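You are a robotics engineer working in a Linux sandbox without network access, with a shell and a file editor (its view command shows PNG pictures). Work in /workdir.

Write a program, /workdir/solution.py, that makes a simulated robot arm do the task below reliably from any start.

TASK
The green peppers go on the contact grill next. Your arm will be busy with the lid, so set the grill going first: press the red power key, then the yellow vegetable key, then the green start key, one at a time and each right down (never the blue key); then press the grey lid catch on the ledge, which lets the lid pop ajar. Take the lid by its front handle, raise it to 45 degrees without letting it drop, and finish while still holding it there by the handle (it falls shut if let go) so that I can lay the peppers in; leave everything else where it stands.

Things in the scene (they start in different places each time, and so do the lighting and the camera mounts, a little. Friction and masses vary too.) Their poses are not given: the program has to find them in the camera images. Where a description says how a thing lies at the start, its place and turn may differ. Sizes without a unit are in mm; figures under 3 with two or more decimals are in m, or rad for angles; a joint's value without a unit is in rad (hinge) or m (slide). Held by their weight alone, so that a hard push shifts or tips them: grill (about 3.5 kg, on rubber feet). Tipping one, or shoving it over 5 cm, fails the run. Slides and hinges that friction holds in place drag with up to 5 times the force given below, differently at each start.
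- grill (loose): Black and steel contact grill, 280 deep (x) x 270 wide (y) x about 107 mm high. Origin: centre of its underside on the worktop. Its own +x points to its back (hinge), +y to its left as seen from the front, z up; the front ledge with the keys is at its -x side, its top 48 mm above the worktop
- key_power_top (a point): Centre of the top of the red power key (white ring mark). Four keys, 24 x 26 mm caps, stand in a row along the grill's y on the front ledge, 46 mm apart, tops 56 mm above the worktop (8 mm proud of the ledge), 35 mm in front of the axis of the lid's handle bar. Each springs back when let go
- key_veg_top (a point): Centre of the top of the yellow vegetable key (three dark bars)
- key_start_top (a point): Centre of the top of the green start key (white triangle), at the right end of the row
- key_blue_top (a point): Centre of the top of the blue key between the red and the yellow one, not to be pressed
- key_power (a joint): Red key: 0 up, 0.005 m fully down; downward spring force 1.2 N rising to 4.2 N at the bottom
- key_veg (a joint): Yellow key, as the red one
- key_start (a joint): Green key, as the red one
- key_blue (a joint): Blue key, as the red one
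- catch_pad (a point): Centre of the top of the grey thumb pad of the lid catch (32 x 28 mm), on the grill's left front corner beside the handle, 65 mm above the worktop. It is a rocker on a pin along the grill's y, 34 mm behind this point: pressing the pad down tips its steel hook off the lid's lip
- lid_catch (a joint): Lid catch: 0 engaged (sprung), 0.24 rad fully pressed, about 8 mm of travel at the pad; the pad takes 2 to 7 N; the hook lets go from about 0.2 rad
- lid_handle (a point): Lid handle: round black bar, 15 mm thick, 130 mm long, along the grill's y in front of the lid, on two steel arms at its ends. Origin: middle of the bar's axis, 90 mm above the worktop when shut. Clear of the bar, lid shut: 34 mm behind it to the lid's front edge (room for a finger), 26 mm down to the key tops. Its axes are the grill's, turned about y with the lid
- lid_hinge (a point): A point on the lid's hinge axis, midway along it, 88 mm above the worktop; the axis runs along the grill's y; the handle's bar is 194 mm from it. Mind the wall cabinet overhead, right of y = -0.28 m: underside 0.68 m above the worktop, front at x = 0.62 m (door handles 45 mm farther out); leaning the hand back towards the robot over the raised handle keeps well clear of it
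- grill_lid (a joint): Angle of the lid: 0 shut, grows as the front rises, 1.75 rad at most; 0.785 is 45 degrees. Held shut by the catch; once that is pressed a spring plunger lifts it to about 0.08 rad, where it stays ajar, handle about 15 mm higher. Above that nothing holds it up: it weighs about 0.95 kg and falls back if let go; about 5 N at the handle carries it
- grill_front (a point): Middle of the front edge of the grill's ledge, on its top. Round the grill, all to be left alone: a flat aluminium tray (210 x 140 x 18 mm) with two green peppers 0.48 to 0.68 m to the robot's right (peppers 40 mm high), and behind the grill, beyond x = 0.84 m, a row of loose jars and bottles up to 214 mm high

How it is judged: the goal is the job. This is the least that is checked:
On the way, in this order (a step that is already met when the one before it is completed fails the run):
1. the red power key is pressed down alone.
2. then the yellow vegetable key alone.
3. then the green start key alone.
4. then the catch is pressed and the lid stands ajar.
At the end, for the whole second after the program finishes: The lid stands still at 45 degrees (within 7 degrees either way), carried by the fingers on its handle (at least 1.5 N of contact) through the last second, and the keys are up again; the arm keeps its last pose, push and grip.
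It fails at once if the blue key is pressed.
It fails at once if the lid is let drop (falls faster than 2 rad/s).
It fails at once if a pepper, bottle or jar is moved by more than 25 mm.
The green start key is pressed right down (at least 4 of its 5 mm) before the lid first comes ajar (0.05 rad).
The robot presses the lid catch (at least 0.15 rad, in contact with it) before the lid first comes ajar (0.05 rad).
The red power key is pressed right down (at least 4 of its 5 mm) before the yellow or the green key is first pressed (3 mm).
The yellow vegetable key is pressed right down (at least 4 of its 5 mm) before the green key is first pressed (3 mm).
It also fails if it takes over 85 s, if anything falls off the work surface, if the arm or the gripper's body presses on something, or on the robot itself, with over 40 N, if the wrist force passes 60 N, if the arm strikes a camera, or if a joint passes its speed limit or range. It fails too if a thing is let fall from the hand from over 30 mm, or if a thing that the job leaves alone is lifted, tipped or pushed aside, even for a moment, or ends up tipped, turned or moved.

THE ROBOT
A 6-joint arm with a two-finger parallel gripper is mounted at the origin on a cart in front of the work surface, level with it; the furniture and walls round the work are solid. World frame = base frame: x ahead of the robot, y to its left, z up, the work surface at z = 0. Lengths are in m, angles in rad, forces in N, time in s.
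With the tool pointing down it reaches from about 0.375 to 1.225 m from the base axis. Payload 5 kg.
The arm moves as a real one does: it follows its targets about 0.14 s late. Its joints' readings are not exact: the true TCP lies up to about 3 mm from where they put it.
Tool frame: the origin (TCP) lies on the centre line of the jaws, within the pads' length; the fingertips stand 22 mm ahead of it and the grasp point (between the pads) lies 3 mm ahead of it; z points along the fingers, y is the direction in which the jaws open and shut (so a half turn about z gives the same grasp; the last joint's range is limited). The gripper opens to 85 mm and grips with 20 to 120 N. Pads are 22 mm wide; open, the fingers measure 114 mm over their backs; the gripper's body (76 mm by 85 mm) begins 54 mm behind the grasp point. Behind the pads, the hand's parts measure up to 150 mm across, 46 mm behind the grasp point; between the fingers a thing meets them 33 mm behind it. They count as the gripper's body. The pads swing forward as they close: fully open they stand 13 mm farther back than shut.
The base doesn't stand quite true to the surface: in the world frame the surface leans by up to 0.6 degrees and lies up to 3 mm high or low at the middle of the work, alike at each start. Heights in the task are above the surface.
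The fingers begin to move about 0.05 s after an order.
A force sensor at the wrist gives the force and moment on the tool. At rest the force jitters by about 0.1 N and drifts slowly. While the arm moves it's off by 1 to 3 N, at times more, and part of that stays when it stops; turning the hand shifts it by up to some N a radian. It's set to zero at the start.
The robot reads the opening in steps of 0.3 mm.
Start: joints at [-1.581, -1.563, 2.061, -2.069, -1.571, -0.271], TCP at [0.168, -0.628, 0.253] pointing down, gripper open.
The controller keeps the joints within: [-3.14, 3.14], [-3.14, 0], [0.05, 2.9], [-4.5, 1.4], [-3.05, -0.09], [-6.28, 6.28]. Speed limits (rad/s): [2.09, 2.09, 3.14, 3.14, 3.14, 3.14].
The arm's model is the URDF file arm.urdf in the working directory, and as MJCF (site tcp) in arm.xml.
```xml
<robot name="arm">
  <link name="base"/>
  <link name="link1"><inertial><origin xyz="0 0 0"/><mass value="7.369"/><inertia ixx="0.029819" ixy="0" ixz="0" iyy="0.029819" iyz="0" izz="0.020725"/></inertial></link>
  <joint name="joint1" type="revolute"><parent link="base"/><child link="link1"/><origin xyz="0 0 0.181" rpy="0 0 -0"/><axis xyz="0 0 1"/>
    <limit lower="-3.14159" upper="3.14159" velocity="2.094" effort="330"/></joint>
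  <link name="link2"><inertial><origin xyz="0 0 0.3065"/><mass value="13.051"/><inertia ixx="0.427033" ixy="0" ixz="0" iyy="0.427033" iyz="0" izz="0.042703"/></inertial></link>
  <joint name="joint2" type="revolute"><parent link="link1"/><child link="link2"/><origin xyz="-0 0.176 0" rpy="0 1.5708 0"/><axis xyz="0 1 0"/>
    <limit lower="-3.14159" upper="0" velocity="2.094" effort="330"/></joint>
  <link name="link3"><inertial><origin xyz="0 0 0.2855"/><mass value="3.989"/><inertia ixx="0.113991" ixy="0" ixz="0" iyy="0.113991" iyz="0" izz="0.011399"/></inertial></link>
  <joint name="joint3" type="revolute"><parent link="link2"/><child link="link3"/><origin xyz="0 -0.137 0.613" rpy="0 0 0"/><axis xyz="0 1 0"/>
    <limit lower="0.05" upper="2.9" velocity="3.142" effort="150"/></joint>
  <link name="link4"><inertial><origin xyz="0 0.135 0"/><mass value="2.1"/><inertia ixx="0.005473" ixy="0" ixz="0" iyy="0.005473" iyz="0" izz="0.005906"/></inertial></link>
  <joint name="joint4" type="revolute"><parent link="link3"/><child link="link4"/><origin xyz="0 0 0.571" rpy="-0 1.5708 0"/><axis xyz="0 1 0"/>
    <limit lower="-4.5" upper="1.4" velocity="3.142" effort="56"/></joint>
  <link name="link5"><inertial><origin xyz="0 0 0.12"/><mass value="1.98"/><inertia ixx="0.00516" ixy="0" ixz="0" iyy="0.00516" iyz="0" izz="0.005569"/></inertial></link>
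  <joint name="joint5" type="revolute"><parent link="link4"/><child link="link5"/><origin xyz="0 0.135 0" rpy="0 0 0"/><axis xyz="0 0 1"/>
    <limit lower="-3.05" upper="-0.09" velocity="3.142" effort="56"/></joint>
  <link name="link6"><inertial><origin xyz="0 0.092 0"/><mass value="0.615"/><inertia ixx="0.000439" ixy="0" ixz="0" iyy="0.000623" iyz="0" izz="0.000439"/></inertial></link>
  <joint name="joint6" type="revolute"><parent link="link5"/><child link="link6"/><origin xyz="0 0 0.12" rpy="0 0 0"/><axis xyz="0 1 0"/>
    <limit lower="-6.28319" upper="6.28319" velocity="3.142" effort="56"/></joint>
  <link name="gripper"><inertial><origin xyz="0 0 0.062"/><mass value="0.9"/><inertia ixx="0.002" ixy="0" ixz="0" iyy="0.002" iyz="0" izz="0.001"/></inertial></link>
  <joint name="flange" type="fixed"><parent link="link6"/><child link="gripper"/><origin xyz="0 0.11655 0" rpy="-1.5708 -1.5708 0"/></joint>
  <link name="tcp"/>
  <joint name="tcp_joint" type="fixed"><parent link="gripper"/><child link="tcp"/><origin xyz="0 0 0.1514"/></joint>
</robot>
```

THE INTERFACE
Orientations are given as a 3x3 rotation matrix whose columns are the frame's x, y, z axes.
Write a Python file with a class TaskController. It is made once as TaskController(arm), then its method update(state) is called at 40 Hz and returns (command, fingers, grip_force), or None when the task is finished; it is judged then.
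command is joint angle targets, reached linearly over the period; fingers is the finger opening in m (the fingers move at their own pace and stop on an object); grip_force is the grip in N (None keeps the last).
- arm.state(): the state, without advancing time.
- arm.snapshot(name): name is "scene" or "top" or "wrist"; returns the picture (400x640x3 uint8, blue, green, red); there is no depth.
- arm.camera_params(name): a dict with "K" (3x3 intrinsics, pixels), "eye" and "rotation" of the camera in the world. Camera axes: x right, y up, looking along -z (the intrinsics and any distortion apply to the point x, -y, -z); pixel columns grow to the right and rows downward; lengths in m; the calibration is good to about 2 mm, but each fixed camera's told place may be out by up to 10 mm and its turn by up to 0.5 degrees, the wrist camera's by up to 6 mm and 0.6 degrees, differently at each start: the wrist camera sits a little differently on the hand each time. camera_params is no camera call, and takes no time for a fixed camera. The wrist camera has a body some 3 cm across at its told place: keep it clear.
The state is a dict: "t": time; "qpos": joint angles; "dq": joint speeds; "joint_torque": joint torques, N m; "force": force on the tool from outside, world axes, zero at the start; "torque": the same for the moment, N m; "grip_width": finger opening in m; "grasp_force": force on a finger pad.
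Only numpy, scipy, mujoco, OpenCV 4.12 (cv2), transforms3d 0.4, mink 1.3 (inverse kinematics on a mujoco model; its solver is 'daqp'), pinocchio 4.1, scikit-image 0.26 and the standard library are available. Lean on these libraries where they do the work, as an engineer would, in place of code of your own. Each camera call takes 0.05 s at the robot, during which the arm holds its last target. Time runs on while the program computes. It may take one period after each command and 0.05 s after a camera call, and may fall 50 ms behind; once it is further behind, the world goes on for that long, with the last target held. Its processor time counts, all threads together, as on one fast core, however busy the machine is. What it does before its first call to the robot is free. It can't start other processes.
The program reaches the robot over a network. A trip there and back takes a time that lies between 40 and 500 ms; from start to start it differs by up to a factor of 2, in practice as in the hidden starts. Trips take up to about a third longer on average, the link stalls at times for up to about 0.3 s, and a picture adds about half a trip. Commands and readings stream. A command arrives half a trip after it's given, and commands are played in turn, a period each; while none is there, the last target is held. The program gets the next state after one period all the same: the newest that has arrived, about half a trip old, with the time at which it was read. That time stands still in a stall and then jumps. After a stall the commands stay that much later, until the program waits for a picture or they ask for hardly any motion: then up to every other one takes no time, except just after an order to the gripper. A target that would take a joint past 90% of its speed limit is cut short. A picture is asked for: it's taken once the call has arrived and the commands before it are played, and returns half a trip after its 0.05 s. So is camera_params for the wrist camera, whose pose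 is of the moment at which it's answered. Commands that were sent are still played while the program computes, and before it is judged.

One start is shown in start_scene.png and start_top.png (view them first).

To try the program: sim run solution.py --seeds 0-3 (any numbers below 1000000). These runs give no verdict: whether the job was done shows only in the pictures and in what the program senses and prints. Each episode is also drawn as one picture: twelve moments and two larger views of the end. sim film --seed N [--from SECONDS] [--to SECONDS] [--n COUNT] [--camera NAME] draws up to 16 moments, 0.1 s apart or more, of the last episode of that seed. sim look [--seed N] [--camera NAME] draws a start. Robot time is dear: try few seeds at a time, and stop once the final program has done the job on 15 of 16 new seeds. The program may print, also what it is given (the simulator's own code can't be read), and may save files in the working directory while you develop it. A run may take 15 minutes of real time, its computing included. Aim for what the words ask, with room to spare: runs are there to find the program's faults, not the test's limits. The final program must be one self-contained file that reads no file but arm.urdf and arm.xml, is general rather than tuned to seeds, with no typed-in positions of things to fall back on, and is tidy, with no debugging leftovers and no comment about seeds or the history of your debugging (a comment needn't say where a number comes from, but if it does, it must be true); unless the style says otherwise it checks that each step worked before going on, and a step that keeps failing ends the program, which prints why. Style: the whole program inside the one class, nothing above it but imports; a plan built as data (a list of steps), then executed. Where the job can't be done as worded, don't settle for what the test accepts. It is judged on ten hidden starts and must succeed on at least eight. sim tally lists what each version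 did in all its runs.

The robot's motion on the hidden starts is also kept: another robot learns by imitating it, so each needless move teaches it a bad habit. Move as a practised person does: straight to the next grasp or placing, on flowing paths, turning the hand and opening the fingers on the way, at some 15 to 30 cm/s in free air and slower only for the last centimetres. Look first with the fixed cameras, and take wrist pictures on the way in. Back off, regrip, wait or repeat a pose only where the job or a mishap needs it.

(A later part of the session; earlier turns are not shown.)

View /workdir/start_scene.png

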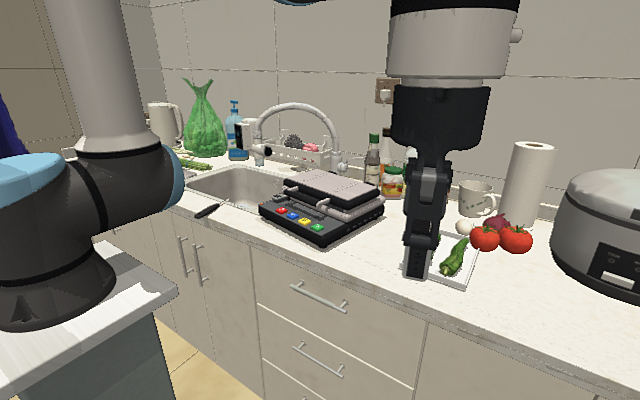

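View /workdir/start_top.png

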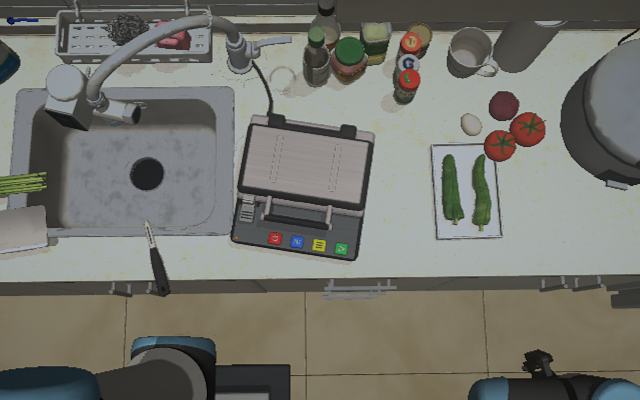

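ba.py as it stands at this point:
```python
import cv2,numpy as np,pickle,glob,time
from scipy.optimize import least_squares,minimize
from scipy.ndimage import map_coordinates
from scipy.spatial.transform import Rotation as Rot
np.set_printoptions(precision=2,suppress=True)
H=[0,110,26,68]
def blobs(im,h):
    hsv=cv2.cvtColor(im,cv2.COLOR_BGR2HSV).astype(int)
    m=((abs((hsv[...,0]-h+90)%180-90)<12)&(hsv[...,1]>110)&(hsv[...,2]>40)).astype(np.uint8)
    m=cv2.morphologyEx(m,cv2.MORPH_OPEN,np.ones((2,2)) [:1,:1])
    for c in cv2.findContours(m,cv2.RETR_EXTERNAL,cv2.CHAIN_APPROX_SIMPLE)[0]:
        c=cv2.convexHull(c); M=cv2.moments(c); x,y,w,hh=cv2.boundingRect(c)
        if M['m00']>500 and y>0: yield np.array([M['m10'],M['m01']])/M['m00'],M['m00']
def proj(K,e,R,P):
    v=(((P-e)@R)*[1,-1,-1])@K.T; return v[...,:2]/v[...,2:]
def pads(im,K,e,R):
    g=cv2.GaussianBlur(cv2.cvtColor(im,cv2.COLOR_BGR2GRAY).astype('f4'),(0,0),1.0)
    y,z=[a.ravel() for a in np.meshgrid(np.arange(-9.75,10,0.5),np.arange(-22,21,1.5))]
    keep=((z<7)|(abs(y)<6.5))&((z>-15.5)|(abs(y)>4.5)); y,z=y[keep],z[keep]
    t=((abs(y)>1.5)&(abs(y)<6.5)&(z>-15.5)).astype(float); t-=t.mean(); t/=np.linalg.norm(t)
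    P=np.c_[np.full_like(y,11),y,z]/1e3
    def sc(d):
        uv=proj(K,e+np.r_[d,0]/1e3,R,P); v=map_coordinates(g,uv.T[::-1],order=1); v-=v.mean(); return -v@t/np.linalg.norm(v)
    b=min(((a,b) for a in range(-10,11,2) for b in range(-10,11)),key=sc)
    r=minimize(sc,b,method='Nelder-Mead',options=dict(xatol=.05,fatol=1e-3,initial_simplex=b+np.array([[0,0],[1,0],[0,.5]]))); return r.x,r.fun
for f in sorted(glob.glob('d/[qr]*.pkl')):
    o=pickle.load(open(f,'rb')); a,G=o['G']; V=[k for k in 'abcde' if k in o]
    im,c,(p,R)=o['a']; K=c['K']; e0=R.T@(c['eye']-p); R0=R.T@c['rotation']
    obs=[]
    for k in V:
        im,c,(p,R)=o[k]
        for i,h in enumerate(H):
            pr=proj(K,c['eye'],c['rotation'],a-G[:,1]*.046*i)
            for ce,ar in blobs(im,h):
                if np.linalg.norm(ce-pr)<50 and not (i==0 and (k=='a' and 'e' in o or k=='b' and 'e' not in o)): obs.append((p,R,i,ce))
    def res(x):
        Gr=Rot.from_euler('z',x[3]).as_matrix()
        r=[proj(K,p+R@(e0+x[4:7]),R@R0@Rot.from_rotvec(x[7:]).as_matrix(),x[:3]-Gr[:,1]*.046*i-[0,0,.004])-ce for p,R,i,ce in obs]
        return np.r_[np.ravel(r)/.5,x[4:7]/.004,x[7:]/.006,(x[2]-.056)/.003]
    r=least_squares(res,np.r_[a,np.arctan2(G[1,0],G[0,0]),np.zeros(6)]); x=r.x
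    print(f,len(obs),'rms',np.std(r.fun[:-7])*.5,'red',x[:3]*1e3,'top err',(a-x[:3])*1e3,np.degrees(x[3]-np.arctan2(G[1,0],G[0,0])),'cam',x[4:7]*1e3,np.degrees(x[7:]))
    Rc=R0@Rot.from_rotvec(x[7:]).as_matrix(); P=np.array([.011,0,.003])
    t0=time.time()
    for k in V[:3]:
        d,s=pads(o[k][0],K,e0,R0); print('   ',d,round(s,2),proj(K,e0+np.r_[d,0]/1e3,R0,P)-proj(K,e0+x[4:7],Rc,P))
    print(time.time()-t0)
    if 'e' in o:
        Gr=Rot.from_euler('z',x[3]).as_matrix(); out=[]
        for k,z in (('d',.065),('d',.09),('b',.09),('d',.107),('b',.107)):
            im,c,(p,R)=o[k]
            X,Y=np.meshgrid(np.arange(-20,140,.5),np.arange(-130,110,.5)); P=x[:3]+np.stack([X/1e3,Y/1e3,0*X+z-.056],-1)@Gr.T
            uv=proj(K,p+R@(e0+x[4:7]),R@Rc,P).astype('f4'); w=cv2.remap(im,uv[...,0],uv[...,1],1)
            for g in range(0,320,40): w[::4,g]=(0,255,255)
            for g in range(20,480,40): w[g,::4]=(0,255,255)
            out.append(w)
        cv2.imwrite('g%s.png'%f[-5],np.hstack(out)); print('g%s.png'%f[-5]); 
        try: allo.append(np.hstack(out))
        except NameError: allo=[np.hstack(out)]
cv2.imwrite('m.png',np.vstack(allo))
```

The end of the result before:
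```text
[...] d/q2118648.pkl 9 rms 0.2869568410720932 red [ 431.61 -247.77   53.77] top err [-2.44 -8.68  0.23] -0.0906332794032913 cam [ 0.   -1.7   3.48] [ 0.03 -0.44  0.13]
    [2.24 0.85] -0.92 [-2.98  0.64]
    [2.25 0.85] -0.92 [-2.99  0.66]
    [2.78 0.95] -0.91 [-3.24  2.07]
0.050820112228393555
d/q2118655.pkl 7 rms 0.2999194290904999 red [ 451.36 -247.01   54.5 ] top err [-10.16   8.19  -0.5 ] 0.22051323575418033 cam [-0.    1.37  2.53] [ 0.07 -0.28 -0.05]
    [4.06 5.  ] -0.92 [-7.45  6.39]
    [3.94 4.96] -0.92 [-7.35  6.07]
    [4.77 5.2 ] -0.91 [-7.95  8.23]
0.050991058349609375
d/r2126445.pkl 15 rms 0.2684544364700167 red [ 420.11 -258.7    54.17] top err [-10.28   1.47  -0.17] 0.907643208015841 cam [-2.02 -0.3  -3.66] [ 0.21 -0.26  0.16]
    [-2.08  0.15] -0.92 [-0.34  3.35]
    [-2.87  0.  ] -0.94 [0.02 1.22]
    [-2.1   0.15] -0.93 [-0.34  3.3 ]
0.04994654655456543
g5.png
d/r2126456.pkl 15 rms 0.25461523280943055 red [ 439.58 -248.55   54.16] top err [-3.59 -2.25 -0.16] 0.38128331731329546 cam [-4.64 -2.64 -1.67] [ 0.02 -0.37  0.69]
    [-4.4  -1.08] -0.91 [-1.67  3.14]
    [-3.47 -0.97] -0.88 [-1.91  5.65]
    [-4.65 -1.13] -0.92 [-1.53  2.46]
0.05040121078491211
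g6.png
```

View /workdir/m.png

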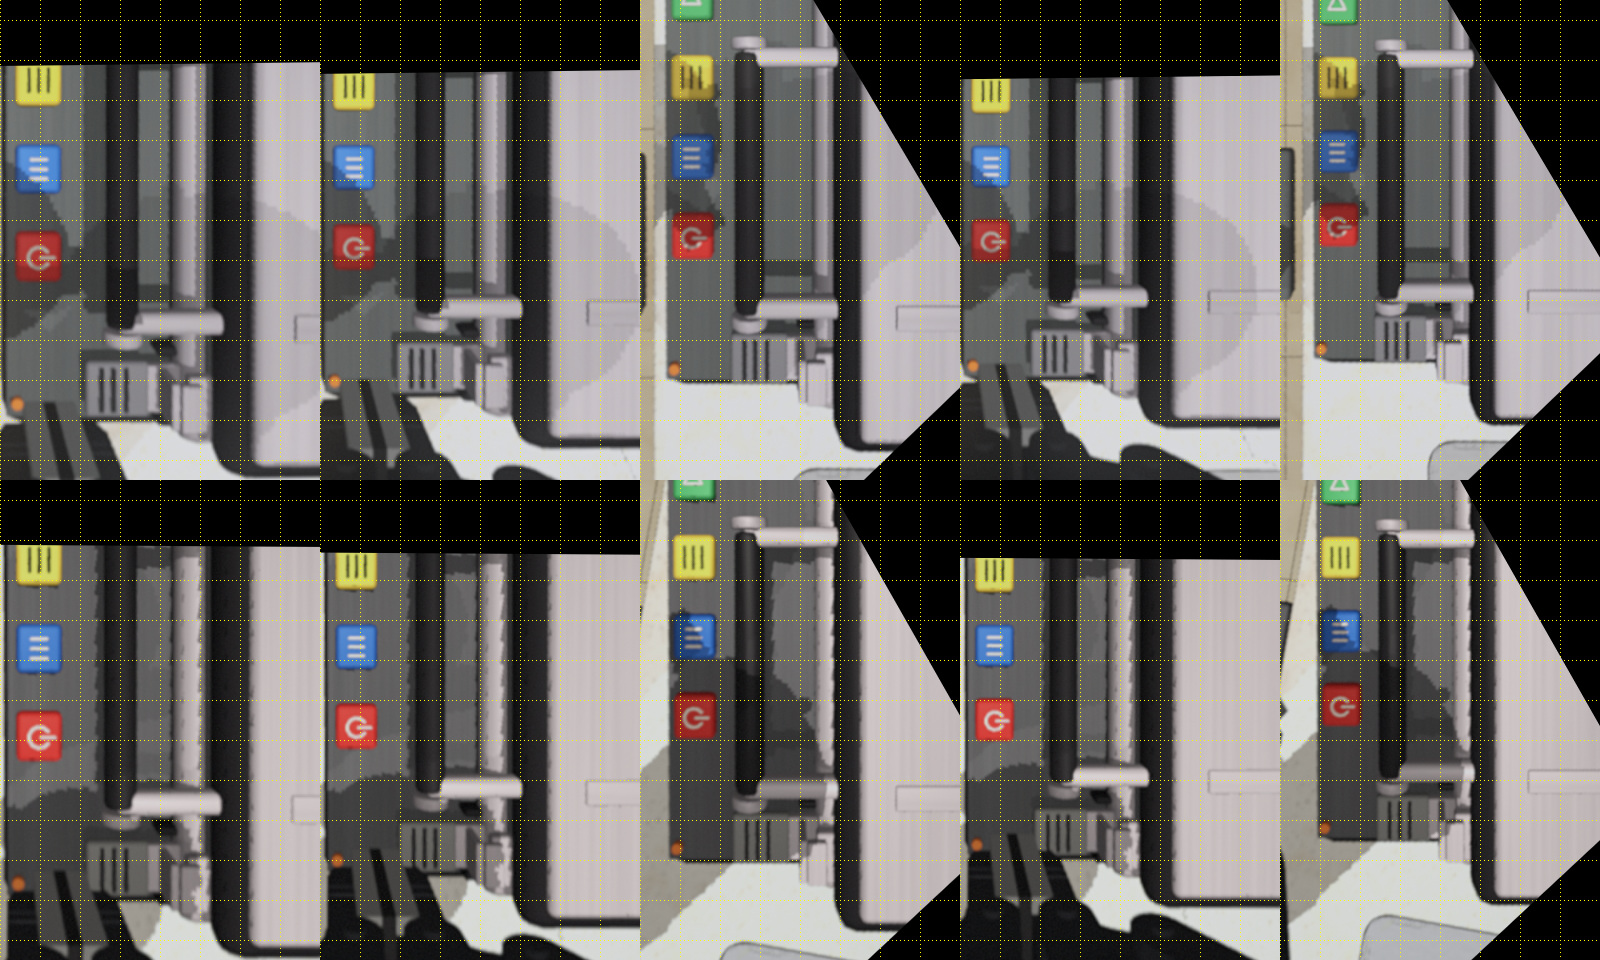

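```bash
cd /workdir; cat > solution.py <<'E'
import itertools

import cv2
import mink
import mujoco
import numpy as np
from scipy.interpolate import BPoly, BSpline
from scipy.ndimage import map_coordinates
from scipy.optimize import least_squares, minimize
from scipy.spatial.transform import Rotation, Slerp


class TaskController:
    """Start the contact grill, release its catch and hold its lid open at 45 degrees.

    The hand leans back towards the robot with its jaws across the handle bar throughout:
    the shut fingertips press the keys and the catch, then the fingers pinch the bar and
    turn with the lid. Each step of the plan is a generator that yields once per control
    period and raises RuntimeError if its check fails.
    """

    DT = 0.025
    ATTEMPTS = 3
    TIME_LIMIT = 80.0

    # The grill's layout. Axes are the grill's own; the origin is the top of the red key.
    KEYS = {"red": (0.0, 0.0, 0.0), "blue": (0.0, -0.046, 0.0),
            "yellow": (0.0, -0.092, 0.0), "green": (0.0, -0.138, 0.0)}
    KEY_HUES = {"red": 0, "blue": 110, "yellow": 26, "green": 68}
    KEY_CAP = (0.024, 0.026, 0.008)
    KEY_HEIGHT = 0.056
    KEY_TRAVEL = 0.005
    CATCH = (0.039, 0.066, 0.009)
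    CATCH_TRAVEL = 0.008
    HANDLE = (0.035, -0.038, 0.034)
    HINGE = (0.229, -0.038, 0.032)
    PLATE_EDGE = (0.088, -0.038, 0.051)     # front edge of the lid's bright top plate
    BAR_THICKNESS = 0.015
    LID_GOAL = np.radians(45)

    # The hand. Points are in the tool frame.
    FINGERTIP = (0.0, 0.0065, 0.022)        # lowest edge of the shut, leaning fingers
    PINCH = (0.0, 0.0, 0.005)               # where the bar lies between the pads
    PAD_SIDE = (0.011, 0.0, 0.003)          # middle of the pads' side that faces the camera
    PRESS_LEAN = np.radians(20)
    GRASP_LEAN = np.radians(30)
    OPENING = 0.040
    GRIP_FORCE = 40.0

    # Forces at which a key or the catch is on its end stop, and the most the lid may take.
    KEY_FORCE = 7.0
    CATCH_FORCE = 10.0
    LID_FORCE_LIMIT = 30.0

    def __init__(self, arm):
        self.arm = arm
        model = mujoco.MjModel.from_xml_path("arm.xml")
        self.reading = mink.Configuration(model)
        self.target = mink.Configuration(model)
        self.tcp_task = mink.FrameTask("tcp", "site", position_cost=1.0, orientation_cost=0.3)
        self.joint_limits = [mink.ConfigurationLimit(model, min_distance_from_limits=0.02)]

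        self.state = arm.state()
        self.fresh_at = self.ticks = 0
        self.target.update(np.array(self.state["qpos"]))
        self.pos, self.rot = self.measured_pose()
        self.fingers = self.state["grip_width"]

        told = arm.camera_params("wrist")
        self.wrist_K = told["K"]
        self.told_eye = self.rot.T @ (told["eye"] - self.pos)
        self.wrist_eye = self.told_eye
        self.wrist_rot = self.rot.T @ told["rotation"]

        self.origin = self.yaw = None       # the grill's pose
        self.sight_line = None              # set until a touch has fixed the grill's height
        self.lid = 0.0

        self.plan = [
            ("find the grill", self.find_grill, ()),
            ("look at the keys", self.look_at_keys, ()),
            ("press the red power key", self.press_key, ("red",)),
            ("press the yellow vegetable key", self.press_key, ("yellow",)),
            ("press the green start key", self.press_key, ("green",)),
            ("release the lid catch", self.release_catch, ()),
            ("take the handle", self.take_handle, ()),
            ("raise the lid", self.raise_lid, ()),
        ]
        self.execution = self.execute()

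    # ------------------------------------------------------------------ execution

    def update(self, state):
        self.ticks += 1
        if state["t"] > self.state["t"]:
            self.fresh_at = self.ticks
        self.state = state
        if state["t"] > self.TIME_LIMIT:
            print("Stopped: out of time.")
            return None
        try:
            next(self.execution)
        except StopIteration:
            return None
        return self.target.q, self.fingers, self.GRIP_FORCE

    def execute(self):
        for name, step, args in self.plan:
            for attempt in range(self.ATTEMPTS):
                try:
                    yield from step(*args, attempt)
                    break
                except RuntimeError as error:
                    print(f"Could not {name}: {error}.")
            else:
                print(f"Stopped: failed {self.ATTEMPTS} times to {name}.")
                return
        print(f"Done: holding the lid at {np.degrees(self.lid):.0f} degrees.")

    # ------------------------------------------------------------------ steps

    def find_grill(self, attempt):
        """Place the grill roughly from its row of keys in a fixed camera."""
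        name = ("top", "scene")[attempt % 2]
        image, camera = self.arm.snapshot(name), self.arm.camera_params(name)
        height = self.KEY_HEIGHT - self.KEY_CAP[2] / 2
        spots = {key: [self.back_project(camera, pixel, height)
                       for pixel, area in self.colour_blobs(image, key) if 12 < area < 400]
                 for key in self.KEYS}
        if not all(spots.values()):
            raise RuntimeError(f"the {name} camera does not show all four key colours")

        def misfit(ends):
            red, green = ends
            length = np.linalg.norm(self.KEYS["green"])
            return abs(np.linalg.norm(green - red) - length) + sum(
                np.linalg.norm(spots[key] - (red + share * (green - red)), axis=1).min()
                for key, share in (("blue", 1 / 3), ("yellow", 2 / 3)))

        red, green = min(itertools.product(spots["red"], spots["green"]), key=misfit)
        if misfit((red, green)) > 0.02:
            raise RuntimeError(f"the {name} camera shows no row of keys")
        self.origin = np.r_[red[:2], self.KEY_HEIGHT]
        self.yaw = np.arctan2(green[0] - red[0], red[1] - green[1])
        yield from ()

    def look_at_keys(self, attempt):
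        """Come in over the keys, shutting the fingers, and place the grill closely."""
        view = self.on_grill((-0.035, -0.015, 0.125 + 0.03 * attempt))
        self.fingers = 0.0
        yield from self.move([view], self.hand(self.PRESS_LEAN), speed=0.25)
        yield from self.settle()
        image, pos, rot = self.wrist_picture()
        self.calibrate_wrist(image)
        self.fit_keys(image, self.wrist_camera(pos, rot))
        self.sight_line = rot @ (self.PAD_SIDE - self.wrist_eye)

    def press_key(self, key, attempt):
        if attempt:
            yield from self.look_at_keys(0)
        top = self.on_grill(self.KEYS[key])
        via = [top + (0, 0, 0.03)]
        if self.fingertip()[2] < via[0][2]:
            via.insert(0, self.fingertip() + (0, 0, 0.04))
        depth = yield from self.press(top, via, self.KEY_TRAVEL, self.KEY_FORCE)
        if self.sight_line is not None:
            # Pads and keys were lined up in one picture; the touch gives the range along it.
            shift = self.sight_line * (self.KEY_TRAVEL - depth) / self.sight_line[2]
            self.origin = self.origin + shift
            self.wrist_eye = self.wrist_eye + self.rot.T @ shift
            self.sight_line = None

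    def release_catch(self, attempt):
        """Press the catch, go on to the handle, and see from there that the lid is ajar."""
        pad = self.on_grill(self.CATCH)
        via = [self.fingertip() + (0, 0, 0.05), self.on_grill(np.add(self.CATCH, (-0.03, 0, 0.07))),
               pad + (0, 0, 0.04)]
        if attempt:
            self.fingers = 0.0
            via.pop(0)
        yield from self.press(pad, via, self.CATCH_TRAVEL, self.CATCH_FORCE + 3 * attempt)
        pos, rot = self.handle_pose(0.08, standoff=0.06)
        via = [self.pos + (0, 0, 0.06), self.pos + (0, 0, 0.10)]
        yield from self.move(via + [pos], rot, fingers=self.OPENING)
        yield from self.settle()
        self.lid = self.measure_lid(0.04)
        if self.lid < 0.04:
            raise RuntimeError("the lid is still shut")

    def take_handle(self, attempt):
        if attempt:
            self.fingers = self.OPENING
            yield from self.wait(0.5)
            pos, rot = self.handle_pose(self.lid, standoff=0.06)
            yield from self.move([pos], rot)
            yield from self.settle()
            self.lid = self.measure_lid(0.04)
        pos, rot = self.handle_pose(self.lid)
        yield from self.move([pos], rot, speed=0.08, force_limit=12.0)
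        self.fingers = 0.0
        yield from self.wait(1.5, until=lambda: self.state["grasp_force"] > 0.5 * self.GRIP_FORCE
                             and self.state["grip_width"] < self.OPENING - 0.01)
        self.check_grip()

    def raise_lid(self, attempt):
        """Carry the handle round the hinge, turning the hand with the lid."""
        self.check_grip()
        start, rest = self.lid, self.state["force"]
        duration = max(0.5, abs(self.LID_GOAL - start) / 0.35)
        for share in self.progress(duration):
            if np.linalg.norm(self.state["force"] - rest) > self.LID_FORCE_LIMIT:
                raise RuntimeError("the lid resists")
            self.check_grip()
            self.lid = start + share * (self.LID_GOAL - start)
            self.aim(*self.handle_pose(self.lid))
            yield
        yield from self.settle()
        self.check_grip()
        seen = self.measure_lid(self.lid)
        if abs(seen - self.LID_GOAL) > np.radians(5):
            raise RuntimeError(f"the lid is seen at {np.degrees(seen):.0f} degrees")

    def check_grip(self):
        width = self.state["grip_width"]
        if abs(width - self.BAR_THICKNESS) > 0.006:
            raise RuntimeError(f"the fingers are {1000 * width:.0f} mm apart, not on the bar")

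    # ------------------------------------------------------------------ motion

    def press(self, top, via, travel, force):
        """Bring the fingertip down on a button until it is on its stop; return the depth."""
        rot = self.hand(self.PRESS_LEAN)
        tip = rot @ self.FINGERTIP
        doubt = 0.003 if self.sight_line is None else 0.007
        fast, slow = 0.02, 0.006
        path = [point - tip for point in via + [top + (0, 0, doubt + 0.002)]]
        yield from self.move(path, rot, end_speed=fast)
        rest = self.state["force"][2]
        while self.state["force"][2] - rest < force:
            depth = top[2] - self.fingertip()[2]
            if depth > travel + doubt + 0.006:
                raise RuntimeError("the fingertip met nothing")
            if self.ticks - self.fresh_at < 3:
                speed = np.interp(depth, (travel - 0.003, travel), (fast, slow))
                self.aim(self.pos - (0, 0, speed * self.DT), rot)
            yield
        depth = top[2] - (self.measured_pose()[0] + tip)[2]
        if abs(depth - travel) > doubt:
            raise RuntimeError(f"it stopped at a depth of {1000 * depth:.1f} mm")
        return depth

    def move(self, points, rot, speed=0.18, end_speed=0.0, fingers=None, force_limit=25.0):
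        """Move the TCP to the last point on a smooth curve that the other points steer."""
        control = np.array([self.pos, *points])
        degree = min(3, len(points))
        knots = np.r_[[0] * degree, np.linspace(0, 1, len(control) - degree + 1), [1] * degree]
        curve = BSpline(knots, control, degree)(np.linspace(0, 1, 400))
        along = np.r_[0, np.cumsum(np.linalg.norm(np.diff(curve, axis=0), axis=1))]
        length = max(along[-1], 1e-6)
        duration = length / speed + 0.35
        turn = Slerp([0, 1], Rotation.from_matrix([self.rot, rot]))
        rest = self.state["force"]
        for share in self.progress(duration, end_speed * duration / length):
            if np.linalg.norm(self.state["force"] - rest) > force_limit:
                raise RuntimeError("the hand ran into something")
            if fingers is not None and share > 0.4:
                self.fingers = fingers
            pos = np.array([np.interp(share * length, along, axis) for axis in curve.T])
            self.aim(pos, turn(share).as_matrix())
            yield

    def progress(self, duration, end_slope=0.0):
        """Shares of the way, one per period, on a minimum-jerk time law."""
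        law = BPoly.from_derivatives([0, 1], [[0, 0, 0], [1, min(end_slope, 2.0), 0]])
        return np.clip(law(np.linspace(0, 1, round(duration / self.DT) + 1)[1:]), 0, 1)

    def aim(self, pos, rot):
        self.tcp_task.set_target(
            mink.SE3.from_rotation_and_translation(mink.SO3.from_matrix(rot), pos))
        for _ in range(2):
            step = mink.solve_ik(self.target, [self.tcp_task], 1.0, "daqp", 1e-6,
                                 limits=self.joint_limits)
            self.target.integrate_inplace(step, 1.0)
        self.pos, self.rot = pos, rot

    def wait(self, seconds, until=lambda: False):
        for _ in range(round(seconds / self.DT)):
            if until():
                return
            yield

    def settle(self):
        yield from self.wait(
            1.0, until=lambda: np.linalg.norm(self.measured_pose()[0] - self.pos) < 0.001)

    # ------------------------------------------------------------------ geometry

    def measured_pose(self):
        self.reading.update(np.array(self.state["qpos"]))
        pose = self.reading.get_transform_frame_to_world("tcp", "site")
        return pose.translation().copy(), pose.rotation().as_matrix()

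    def fingertip(self):
        return self.pos + self.rot @ self.FINGERTIP

    def on_grill(self, points):
        return self.origin + Rotation.from_euler("z", self.yaw).apply(points)

    def on_lid(self, points, angle):
        hinge = np.array(self.HINGE)
        return self.on_grill(hinge + Rotation.from_euler("y", angle).apply(points - hinge))

    def hand(self, lean):
        """The hand leaning back from the grill, jaws across the bar, camera on the right."""
        upright = np.array([[0, -1, 0], [-1, 0, 0], [0, 0, -1]])
        return Rotation.from_euler("yz", (-lean, self.yaw)).as_matrix() @ upright

    def handle_pose(self, angle, standoff=0.0):
        rot = self.hand(self.GRASP_LEAN + 0.08 - angle)
        return self.on_lid(self.HANDLE, angle) - rot @ np.add(self.PINCH, (0, 0, standoff)), rot

    # ------------------------------------------------------------------ vision

    def wrist_picture(self):
        image = self.arm.snapshot("wrist")
        self.state = self.arm.state()
        return (image, *self.measured_pose())

    def wrist_camera(self, pos, rot):
        return {"K": self.wrist_K, "eye": pos + rot @ self.wrist_eye,
                "rotation": rot @ self.wrist_rot}

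    @staticmethod
    def project(camera, points):
        rays = ((points - camera["eye"]) @ camera["rotation"] * (1, -1, -1)) @ camera["K"].T
        return rays[..., :2] / rays[..., 2:]

    @staticmethod
    def back_project(camera, pixel, height):
        ray = camera["rotation"] @ (np.linalg.solve(camera["K"], (*pixel, 1.0)) * (1, -1, -1))
        return camera["eye"] + ray * (height - camera["eye"][2]) / ray[2]

    @staticmethod
    def outline(pixels):
        """Centre and area of the convex hull of some pixels."""
        moments = cv2.moments(cv2.convexHull(np.float32(pixels)))
        area = max(moments["m00"], 1e-6)
        return np.array([moments["m10"], moments["m01"]]) / area, area

    @staticmethod
    def smooth_grey(image):
        return cv2.GaussianBlur(np.float32(cv2.cvtColor(image, cv2.COLOR_BGR2GRAY)), (0, 0), 1.0)

    def colour_blobs(self, image, key):
        hue, saturation, value = cv2.split(cv2.cvtColor(image, cv2.COLOR_BGR2HSV))
        hue_error = abs((hue.astype(int) - self.KEY_HUES[key] + 90) % 180 - 90)
        mask = np.uint8((hue_error < 12) & (saturation > 105) & (value > 40))
        contours, _ = cv2.findContours(mask, cv2.RETR_LIST, cv2.CHAIN_APPROX_SIMPLE)
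        return [self.outline(contour) for contour in contours if len(contour) > 3]

    def calibrate_wrist(self, image):
        """Find how the camera sits on the hand from the two grey sides of the shut pads."""
        y, z = np.mgrid[-9.75:10:0.5, -22:21:1.5].reshape(2, -1)      # mm, tool frame
        on_fingers = ((z < 7) | (abs(y) < 6.5)) & ((z > -15.5) | (abs(y) > 4.5))
        y, z = y[on_fingers], z[on_fingers]
        grey = (abs(y) > 1.5) & (abs(y) < 6.5) & (z > -15.5)
        points = np.c_[np.full_like(y, self.PAD_SIDE[0]), y / 1000, z / 1000]
        picture = self.smooth_grey(image)

        def mismatch(shift):
            camera = {"K": self.wrist_K, "eye": self.told_eye + np.r_[shift, 0] / 1000,
                      "rotation": self.wrist_rot}
            seen = map_coordinates(picture, self.project(camera, points).T[::-1], order=1)
            return 1 - np.corrcoef(seen, grey)[0, 1]

        start = min(itertools.product(range(-10, 11, 2), range(-10, 11)), key=mismatch)
        best = minimize(mismatch, start, method="Nelder-Mead", options={
            "xatol": 0.05, "fatol": 1e-3, "initial_simplex": np.add(start, np.eye(3, 2, -1))})
        if not best.fun < 0.4:
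            raise RuntimeError("the pads cannot be made out in the wrist picture")
        self.wrist_eye = self.told_eye + np.r_[best.x, 0] / 1000

    def fit_keys(self, image, camera):
        """Fit the grill's pose to the keys that a wrist picture shows whole."""
        cap = np.array(list(itertools.product((-0.5, 0.5), (-0.5, 0.5), (-1, 0)))) * self.KEY_CAP
        seen = {}
        for key, place in self.KEYS.items():
            pixel, area = self.outline(self.project(camera, self.on_grill(cap + place)))
            blobs = [centre for centre, size in self.colour_blobs(image, key)
                     if 0.72 < size / area < 1.25 and np.linalg.norm(centre - pixel) < 70
                     and centre[1] > 0.6 * np.sqrt(area)]
            if len(blobs) == 1:
                seen[key] = blobs[0]
        if len(seen) < 3:
            raise RuntimeError("the wrist camera shows fewer than three keys")
        middles = np.array([self.KEYS[key] for key in seen]) - (0, 0, self.KEY_CAP[2] / 2)

        def residuals(pose):
            points = pose[:3] + Rotation.from_euler("z", pose[3]).apply(middles)
            pixels = (self.project(camera, points) - list(seen.values())).ravel()
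            return np.r_[pixels / 0.5, (pose[2] - self.KEY_HEIGHT) / 0.005,
                         (pose[3] - self.yaw) / 0.01]

        fit = least_squares(residuals, np.r_[self.origin, self.yaw])
        if np.abs(fit.fun).max() > 6:
            raise RuntimeError("the keys in the wrist picture do not fit the grill")
        self.origin, self.yaw = fit.x[:3], fit.x[3]

    def measure_lid(self, about):
        """The lid's angle, from where its bright top plate meets its black rim."""
        image, pos, rot = self.wrist_picture()
        picture, camera = self.smooth_grey(image), self.wrist_camera(pos, rot)
        edge = self.PLATE_EDGE + np.outer(np.linspace(-0.09, -0.01, 30), (0, 1, 0))

        def brightness(angle, behind):
            pixels = self.project(camera, self.on_lid(edge + (behind, 0, 0), angle))
            return map_coordinates(picture, pixels.T[::-1], order=1, mode="nearest")

        angles = about + np.linspace(-0.12, 0.12, 121)
        steps = [np.median(brightness(a, 0.001) - brightness(a, -0.001)) for a in angles]
        if max(steps) < 10:
            raise RuntimeError("the lid's edge cannot be made out")
        return angles[np.argmax(steps)]
E
cat > mkdev.py <<'E'
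s=open('solution.py').read().replace('class TaskController','class Base')
s+='''
import pickle, time
class TaskController(Base):
    def __init__(s,arm):
        s.log=[]; s.pics=[]; s.marks=[]; super().__init__(arm)
    def update(s,st):
        r=super().update(st)
        tip=s.measured_pose(); tip=tip[0]+tip[1]@s.FINGERTIP
        s.log.append(np.r_[st['t'],s.fingertip(),tip,st['force'],st['grip_width'],st['grasp_force'],st['qpos'],s.lid])
        if r is None:
            L=np.array(s.log); n='d/L_%.0f_%.0f.pkl'%(s.origin[0]*1e3,-s.origin[1]*1e3)
            pickle.dump((L,s.pics,s.marks,s.origin,s.yaw),open(n,'wb'))
            print(n,'yaw %.1f elbow %.2f width %.1f F'%(np.degrees(s.yaw),L[:,14].max(),st['grip_width']*1e3),st['force'].round(1))
        return r
    def wrist_picture(s):
        r=super().wrist_picture(); s.pics.append((r,s.wrist_camera(*r[1:]))); return r
    def fit_keys(s,im,c):
        o,y=s.origin,s.yaw; super().fit_keys(im,c); print('fit',((s.origin-o)*1e3).round(1),round(np.degrees(s.yaw-y),2),'cam',((s.wrist_eye-s.told_eye)*1e3).round(1))
    def press(s,top,*a):
        i=len(s.log); d=yield from super().press(top,*a); s.marks.append((i,len(s.log),top)); print('depth %.1f t %.1f'%(d*1e3,s.state['t']),end='; '); return d
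    def measure_lid(s,a):
        r=super().measure_lid(a); print('lid %.3f F'%r,s.state['force'].round(1),end='; '); return r
'''
open('dev.py','w').write(s)
E
python3 mkdev.py; sim run dev.py --seeds 1
```

```text
seed 1: ran (18.93 s)
  peaks (forces smoothed over 0.04 s; joint_speed as a share of its limit): {'wrist_N': 33.75, 'joint_speed': 0.24}
  printed:
    fit [  9.3 -12.4  -0.4] -0.06 cam [4. 5. 0.]
    depth 6.7 t 5.0; depth 4.2 t 6.7; depth 3.7 t 8.2; depth 9.1 t 11.2; lid 0.058 F [-0.   0.4  0.2]; lid 0.763 F [ 0.2  9.5 -9.7]; Done: holding the lid at 45 degrees.
    d/L_451_250.pkl yaw 27.0 elbow 2.62 width 13.7 F [ 0.1  9.6 -9.7]
seed 1 drawn, picture: /workdir/pics/film_8_1.png
1 run
```

View /workdir/pics/film_8_1.png

```bash
cd /workdir; cat > pl.py <<'E'
import pickle,sys,numpy as np,cv2
np.set_printoptions(precision=1,suppress=True,linewidth=150)
L,pics,marks,o,yaw=pickle.load(open(sys.argv[1],'rb'))
for i,j,top in marks:
    print('press')
    for r in L[j-36:j+14:2]: print('%.2f cmd %.1f meas %.1f'%(r[0],(top[2]-r[3])*1e3,(top[2]-r[6])*1e3),r[7:10])
print('rest')
for r in L[marks[-1][1]+40::5]: print('%.2f'%r[0],(r[1:4]-r[4:7])*1e3,r[7:10],'w %.1f g %.1f lid %.2f'%(r[10]*1e3,r[11],r[18]))
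cv2.imwrite('m.png',np.hstack([p[0][0] for p in pics]))
E
python3 pl.py d/L_451_250.pkl
```

View /workdir/m.png

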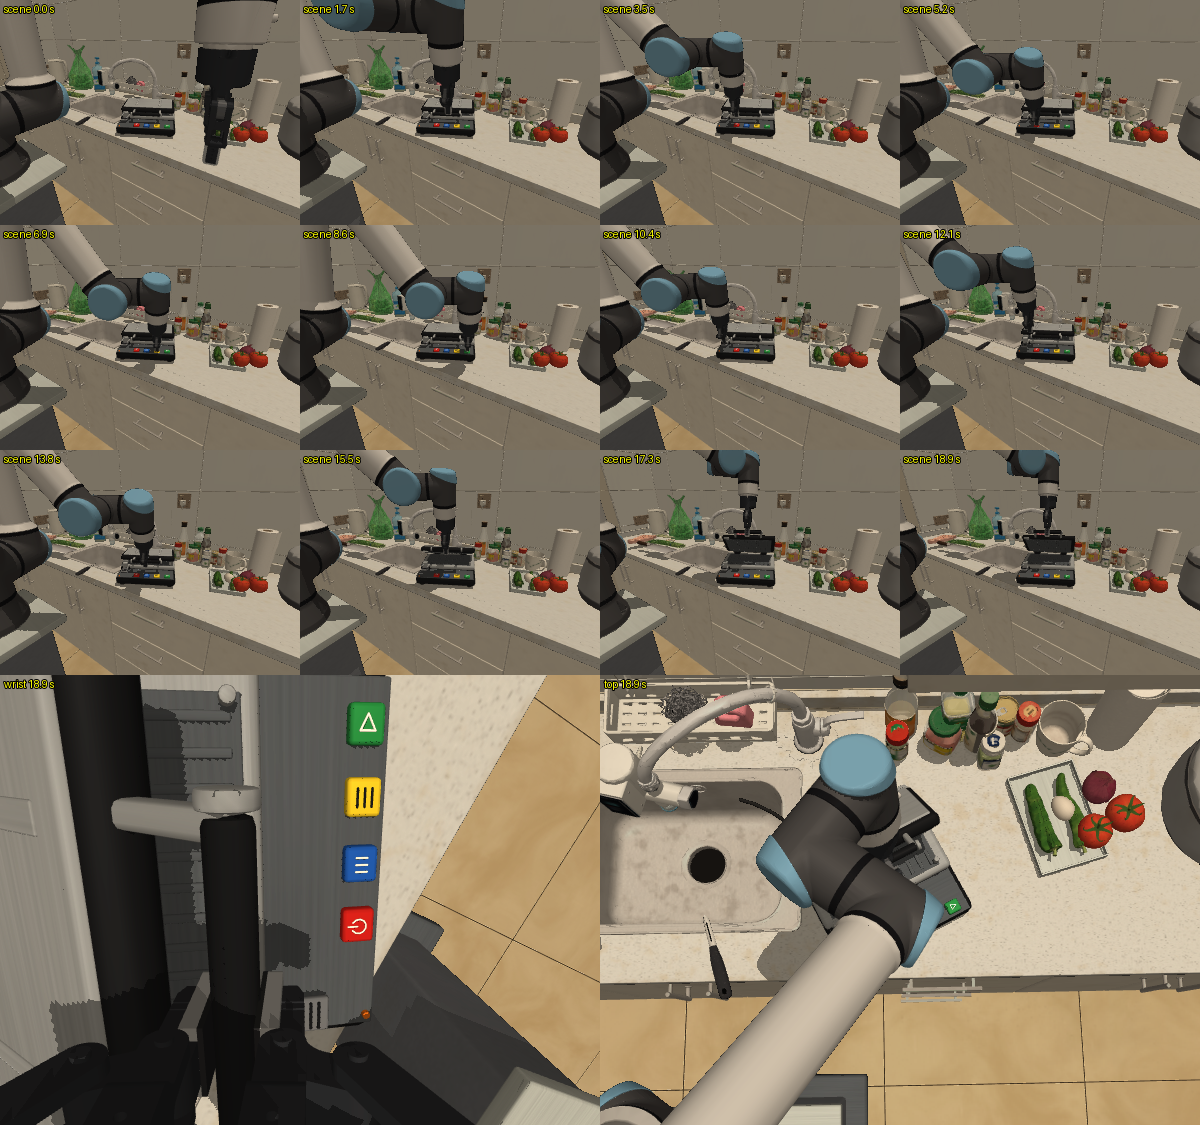

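```text
press
4.05 cmd 0.0 meas -4.9 [-0.   0.6  0.2]
4.09 cmd 1.0 meas -4.1 [ 0.1  0.4 -0.3]
4.15 cmd 2.0 meas -2.9 [0.2 0.  0.3]
4.20 cmd 2.9 meas -1.9 [-0.1 -0.2  0.1]
4.25 cmd 3.7 meas -0.9 [-0.  -0.3 -0.1]
4.29 cmd 4.2 meas -0.1 [0.1 0.3 0.3]
4.35 cmd 4.7 meas 1.1 [-0.   0.2  0.4]
4.40 cmd 5.0 meas 2.0 [-0.6  0.5  1.9]
4.45 cmd 5.3 meas 2.8 [-0.7  0.2  2.1]
4.49 cmd 5.6 meas 3.4 [-0.7  0.6  2.4]
4.54 cmd 5.9 meas 4.0 [-0.6  0.5  2.7]
4.60 cmd 6.2 meas 4.5 [-0.6  0.5  3.1]
4.65 cmd 6.5 meas 4.9 [-0.9  0.3  3.4]
4.69 cmd 6.8 meas 5.2 [-1.   0.4  3.2]
4.75 cmd 7.1 meas 5.6 [-1.1  1.   3.7]
4.80 cmd 7.4 meas 5.9 [-1.3  1.   4. ]
4.84 cmd 7.7 meas 6.1 [-1.2  1.   4.1]
4.90 cmd 8.0 meas 6.5 [-1.6  0.9  4.4]
4.95 cmd 8.2 meas 6.7 [-2.9  1.2  7.5]
4.99 cmd 7.8 meas 6.9 [-4.6  2.1 11.2]
5.05 cmd 6.4 meas 7.2 [-7.2  3.9 16.3]
5.10 cmd 3.6 meas 7.4 [-9.   5.3 20.4]
5.15 cmd -0.5 meas 7.5 [-9.8  5.7 22.3]
5.19 cmd -5.7 meas 7.3 [-8.3  5.  18.7]
5.24 cmd -11.0 meas 6.7 [-2.9  3.1  5.2]
press
5.78 cmd -9.1 meas -21.9 [0.1 0.6 0.2]
5.82 cmd -6.9 meas -20.6 [-0.5 -0.2 -0.3]
5.86 cmd -5.5 meas -18.7 [ 0.6 -0.9  0.7]
5.92 cmd -4.5 meas -15.5 [-0.4 -0.  -0.5]
5.97 cmd -3.5 meas -12.5 [-0.8 -0.9 -0.5]
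6.02 cmd -2.5 meas -9.9 [ 0.2  0.2 -0.3]
6.07 cmd -1.5 meas -7.8 [ 0.7 -0.6  0.7]
6.12 cmd -0.5 meas -5.9 [ 0.1  0.4 -0.2]
6.17 cmd 0.5 meas -4.6 [-0.3  0.1  0.1]
6.22 cmd 1.5 meas -3.7 [-0.2  0.6  0.7]
6.27 cmd 2.5 meas -2.6 [-0.2  0.3  0.5]
6.33 cmd 3.3 meas -1.4 [-0.5  0.2  0.2]
6.38 cmd 4.0 meas -0.4 [-1.   0.8  1.6]
6.42 cmd 4.5 meas 0.4 [-0.8  0.9  2.5]
6.47 cmd 4.9 meas 1.4 [-0.9  0.8  2.4]
6.53 cmd 5.2 meas 2.4 [-0.8  0.6  3.3]
6.57 cmd 5.5 meas 3.0 [-1.3  1.3  3.6]
6.62 cmd 5.8 meas 3.7 [-1.5  1.2  3.8]
6.67 cmd 5.9 meas 4.2 [-4.1  2.3 10.6]
6.72 cmd 5.4 meas 4.5 [-6.8  3.9 16.4]
6.78 cmd 3.7 meas 4.7 [-9.3  5.8 21. ]
6.83 cmd 0.4 meas 4.9 [-11.3   7.2  25.2]
6.88 cmd -4.5 meas 5.0 [-11.8   7.7  26.1]
6.92 cmd -10.5 meas 4.7 [-9.2  6.4 19.2]
6.97 cmd -16.8 meas 3.8 [-2.6  2.6  3.5]
press
7.23 cmd -13.4 meas -17.2 [-0.5  0.3 -0.3]
7.29 cmd -9.6 meas -20.6 [-0.  -1.2  0.8]
7.34 cmd -7.0 meas -21.2 [-1.  -0.6  1.5]
7.40 cmd -5.5 meas -19.4 [ 0.1 -1.4  1. ]
7.45 cmd -4.5 meas -16.4 [ 0.9 -0.6  1.5]
7.50 cmd -3.5 meas -13.0 [ 0.4 -1.   0.8]
7.54 cmd -2.5 meas -10.5 [-0.5 -0.4 -0. ]
7.59 cmd -1.5 meas -8.1 [-0.1 -0.2 -0.6]
7.65 cmd -0.5 meas -6.0 [-0.  -0.6  0.1]
7.70 cmd 0.5 meas -4.7 [ 0.  -0.2  0.3]
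7.75 cmd 1.5 meas -3.5 [-0.1 -0.6  0.8]
7.80 cmd 2.5 meas -2.4 [-0.3 -0.   0.9]
7.84 cmd 3.3 meas -1.6 [-0.6  0.8  1.6]
7.89 cmd 4.0 meas -0.6 [-0.6  0.7  1.7]
7.94 cmd 4.5 meas 0.4 [-0.6  0.5  3. ]
7.99 cmd 4.9 meas 1.4 [-1.1  1.   3.7]
8.05 cmd 5.2 meas 2.4 [-1.7  1.4  3.3]
8.10 cmd 5.5 meas 3.1 [-1.8  1.2  4.3]
8.15 cmd 5.6 meas 3.7 [-3.5  2.1 10.3]
8.20 cmd 5.5 meas 4.1 [-6.7  4.9 16.3]
8.25 cmd 4.9 meas 4.3 [-9.7  6.3 21.6]
8.30 cmd 3.8 meas 4.5 [-11.8   7.7  26.2]
8.35 cmd 1.8 meas 4.6 [-12.7   8.2  27.9]
8.39 cmd -1.0 meas 4.6 [-12.4   8.   27.2]
8.45 cmd -4.7 meas 4.3 [-9.2  6.6 20.1]
press
10.28 cmd 1.0 meas -4.0 [ 0.2 -0.5  0.3]
10.32 cmd 2.0 meas -3.1 [ 0.5 -0.3  0.2]
10.37 cmd 3.0 meas -2.1 [ 0.2 -0.1  0.4]
10.43 cmd 4.0 meas -0.9 [0.1 0.1 0.4]
10.47 cmd 5.0 meas -0.1 [0.3 0.1 0.3]
10.52 cmd 5.9 meas 0.9 [ 0.  -0.2  1.5]
10.57 cmd 6.7 meas 2.0 [-4.9  0.2  6.2]
10.62 cmd 7.2 meas 2.8 [-6.7 -0.8  6.9]
10.67 cmd 7.7 meas 3.9 [-10.1  -1.8   8.1]
10.72 cmd 8.0 meas 5.0 [-7.6 -1.9  7.7]
10.77 cmd 8.3 meas 5.6 [-10.   -2.2   8. ]
10.82 cmd 8.6 meas 6.5 [-11.2  -2.5   8.4]
10.87 cmd 8.9 meas 7.0 [-12.   -3.2   8.5]
10.92 cmd 9.2 meas 7.4 [-4.1 -1.9  3.4]
10.97 cmd 9.5 meas 7.8 [-4.9 -1.7  6.4]
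11.02 cmd 9.8 meas 8.1 [-5.6 -1.8  6.3]
11.07 cmd 10.1 meas 8.5 [-6.2 -1.9  6.5]
11.12 cmd 10.4 meas 8.8 [-6.6 -2.2  6.9]
11.18 cmd 10.6 meas 9.1 [-9.2 -2.  11.1]
11.22 cmd 10.3 meas 9.3 [-11.6  -0.9  15.6]
11.27 cmd 9.3 meas 9.5 [-14.7  -0.1  20.6]
11.32 cmd 7.3 meas 9.7 [-17.8   1.3  26.1]
11.38 cmd 4.1 meas 9.8 [-19.5   1.8  29.1]
11.43 cmd -0.5 meas 9.7 [-17.6   0.9  24.3]
11.47 cmd -6.6 meas 9.2 [-10.5  -1.5  10.7]
rest
12.17 [  7.5 -45.    1.5] [-0.1  1.4  0. ] w 39.6 g 0.0 lid 0.00
12.30 [  4.8 -29.3  -2. ] [ 1.  -0.6  0.9] w 40.1 g 0.0 lid 0.00
12.43 [  2.4 -14.3  -1.6] [-0.2 -1.2  1. ] w 40.1 g 0.0 lid 0.00
12.54 [ 0.8 -4.8 -0.6] [-0.4 -0.5  0.5] w 40.1 g 0.0 lid 0.00
12.68 [ 0.  -0.1 -0. ] [-0.1  0.3  0.8] w 40.1 g 0.0 lid 0.06
12.97 [ 0.5  0.2 -1. ] [-0.   0.2  0. ] w 40.1 g 0.0 lid 0.06
13.10 [ 2.3  1.2 -5. ] [-0.3  0.4  0.3] w 40.1 g 0.0 lid 0.06
13.22 [  5.3   2.8 -11.4] [0.3 0.  0.6] w 40.1 g 0.0 lid 0.06
13.35 [  8.2   4.3 -17.4] [ 0.3 -0.2  0.3] w 40.1 g 0.0 lid 0.06
13.47 [ 10.1   5.3 -21.5] [-0.6 -0.9  0.8] w 40.1 g 0.0 lid 0.06
13.58 [ 10.5   5.5 -22.2] [-1.2 -0.3  0.2] w 40.1 g 0.0 lid 0.06
13.72 [  8.3   4.4 -17.6] [-0.5 -0.2 -0.6] w 40.1 g 0.0 lid 0.06
13.84 [  5.4   2.8 -11.2] [ 0.4  0.1 -1.1] w 40.1 g 0.0 lid 0.06
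13.97 [ 2.2  1.1 -4.5] [0.1 0.4 0.2] w 40.1 g 0.0 lid 0.06
14.09 [ 0.7  0.3 -1.2] [0.1 0.3 0.1] w 40.1 g 0.0 lid 0.06
14.22 [ 0.1  0.  -0.2] [ 0.1  0.1 -0. ] w 29.2 g 0.0 lid 0.06
14.35 [-0.3 -0.1 -0.2] [3.8 2.7 2.2] w 13.7 g 39.4 lid 0.06
14.47 [-0.2 -0.1  0.3] [4.7 3.5 2.2] w 13.7 g 39.4 lid 0.06
14.59 [-0.3 -0.1  2.4] [5.1 3.2 1.3] w 13.7 g 39.3 lid 0.07
14.72 [-0.2 -0.2  6.4] [ 6.   2.5 -0.4] w 13.7 g 39.1 lid 0.10
14.85 [ 0.1 -0.1 11.6] [ 9.1  1.1 -5.2] w 13.7 g 39.2 lid 0.14
14.97 [ 0.9  0.2 17.1] [ 8.9  0.6 -5.9] w 13.7 g 39.2 lid 0.19
15.10 [ 2.2  0.9 22.2] [ 6.6  0.1 -5.9] w 13.7 g 39.2 lid 0.26
15.22 [ 4.3  1.8 27.1] [ 4.1  1.2 -7.4] w 13.7 g 39.3 lid 0.33
15.34 [ 6.7  2.9 29.7] [ 2.2  1.  -6.9] w 13.7 g 39.4 lid 0.41
15.47 [ 8.9  3.9 29.5] [-0.4  2.  -4.5] w 13.7 g 39.5 lid 0.50
15.53 [13.   5.9 36. ] [-2.   4.1 -5. ] w 13.7 g 39.5 lid 0.57
15.72 [12.3  5.3 26.8] [-2.4  5.4 -6.4] w 13.7 g 39.5 lid 0.64
15.85 [13.2  5.6 24.8] [-1.5  6.  -6. ] w 13.7 g 39.4 lid 0.70
15.97 [12.3  5.1 20.8] [-2.2  6.9 -5.2] w 13.7 g 39.5 lid 0.74
16.09 [ 9.8  3.7 15.2] [-3.   7.8 -7.4] w 13.7 g 39.4 lid 0.77
16.23 [6.4 1.9 9.4] [-2.1 10.  -7.8] w 13.7 g 39.4 lid 0.78
16.35 [3.5 0.4 5.1] [-1.5  9.5 -8.3] w 13.7 g 39.4 lid 0.79
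16.48 [ 1.6 -0.6  2.5] [-1.1 10.1 -9.3] w 13.7 g 39.4 lid 0.79
16.59 [ 0.9 -1.   1.5] [-0.6 10.1 -9.1] w 13.7 g 39.4 lid 0.79
16.73 [ 0.7 -1.1  1.3] [-0.2  9.7 -9.4] w 13.7 g 39.3 lid 0.79
16.84 [ 0.7 -1.1  1.2] [ 0.1  9.4 -9.7] w 13.7 g 39.3 lid 0.79
16.98 [ 0.7 -1.1  1.2] [ 0.2  9.5 -9.8] w 13.7 g 39.3 lid 0.79
17.10 [ 0.7 -1.1  1.2] [ 0.1  9.6 -9.6] w 13.7 g 39.3 lid 0.79
17.22 [ 0.7 -1.1  1.2] [ 0.1  9.4 -9.6] w 13.7 g 39.3 lid 0.79
17.35 [ 0.7 -1.1  1.2] [ 0.2  9.5 -9.8] w 13.7 g 39.3 lid 0.79
```

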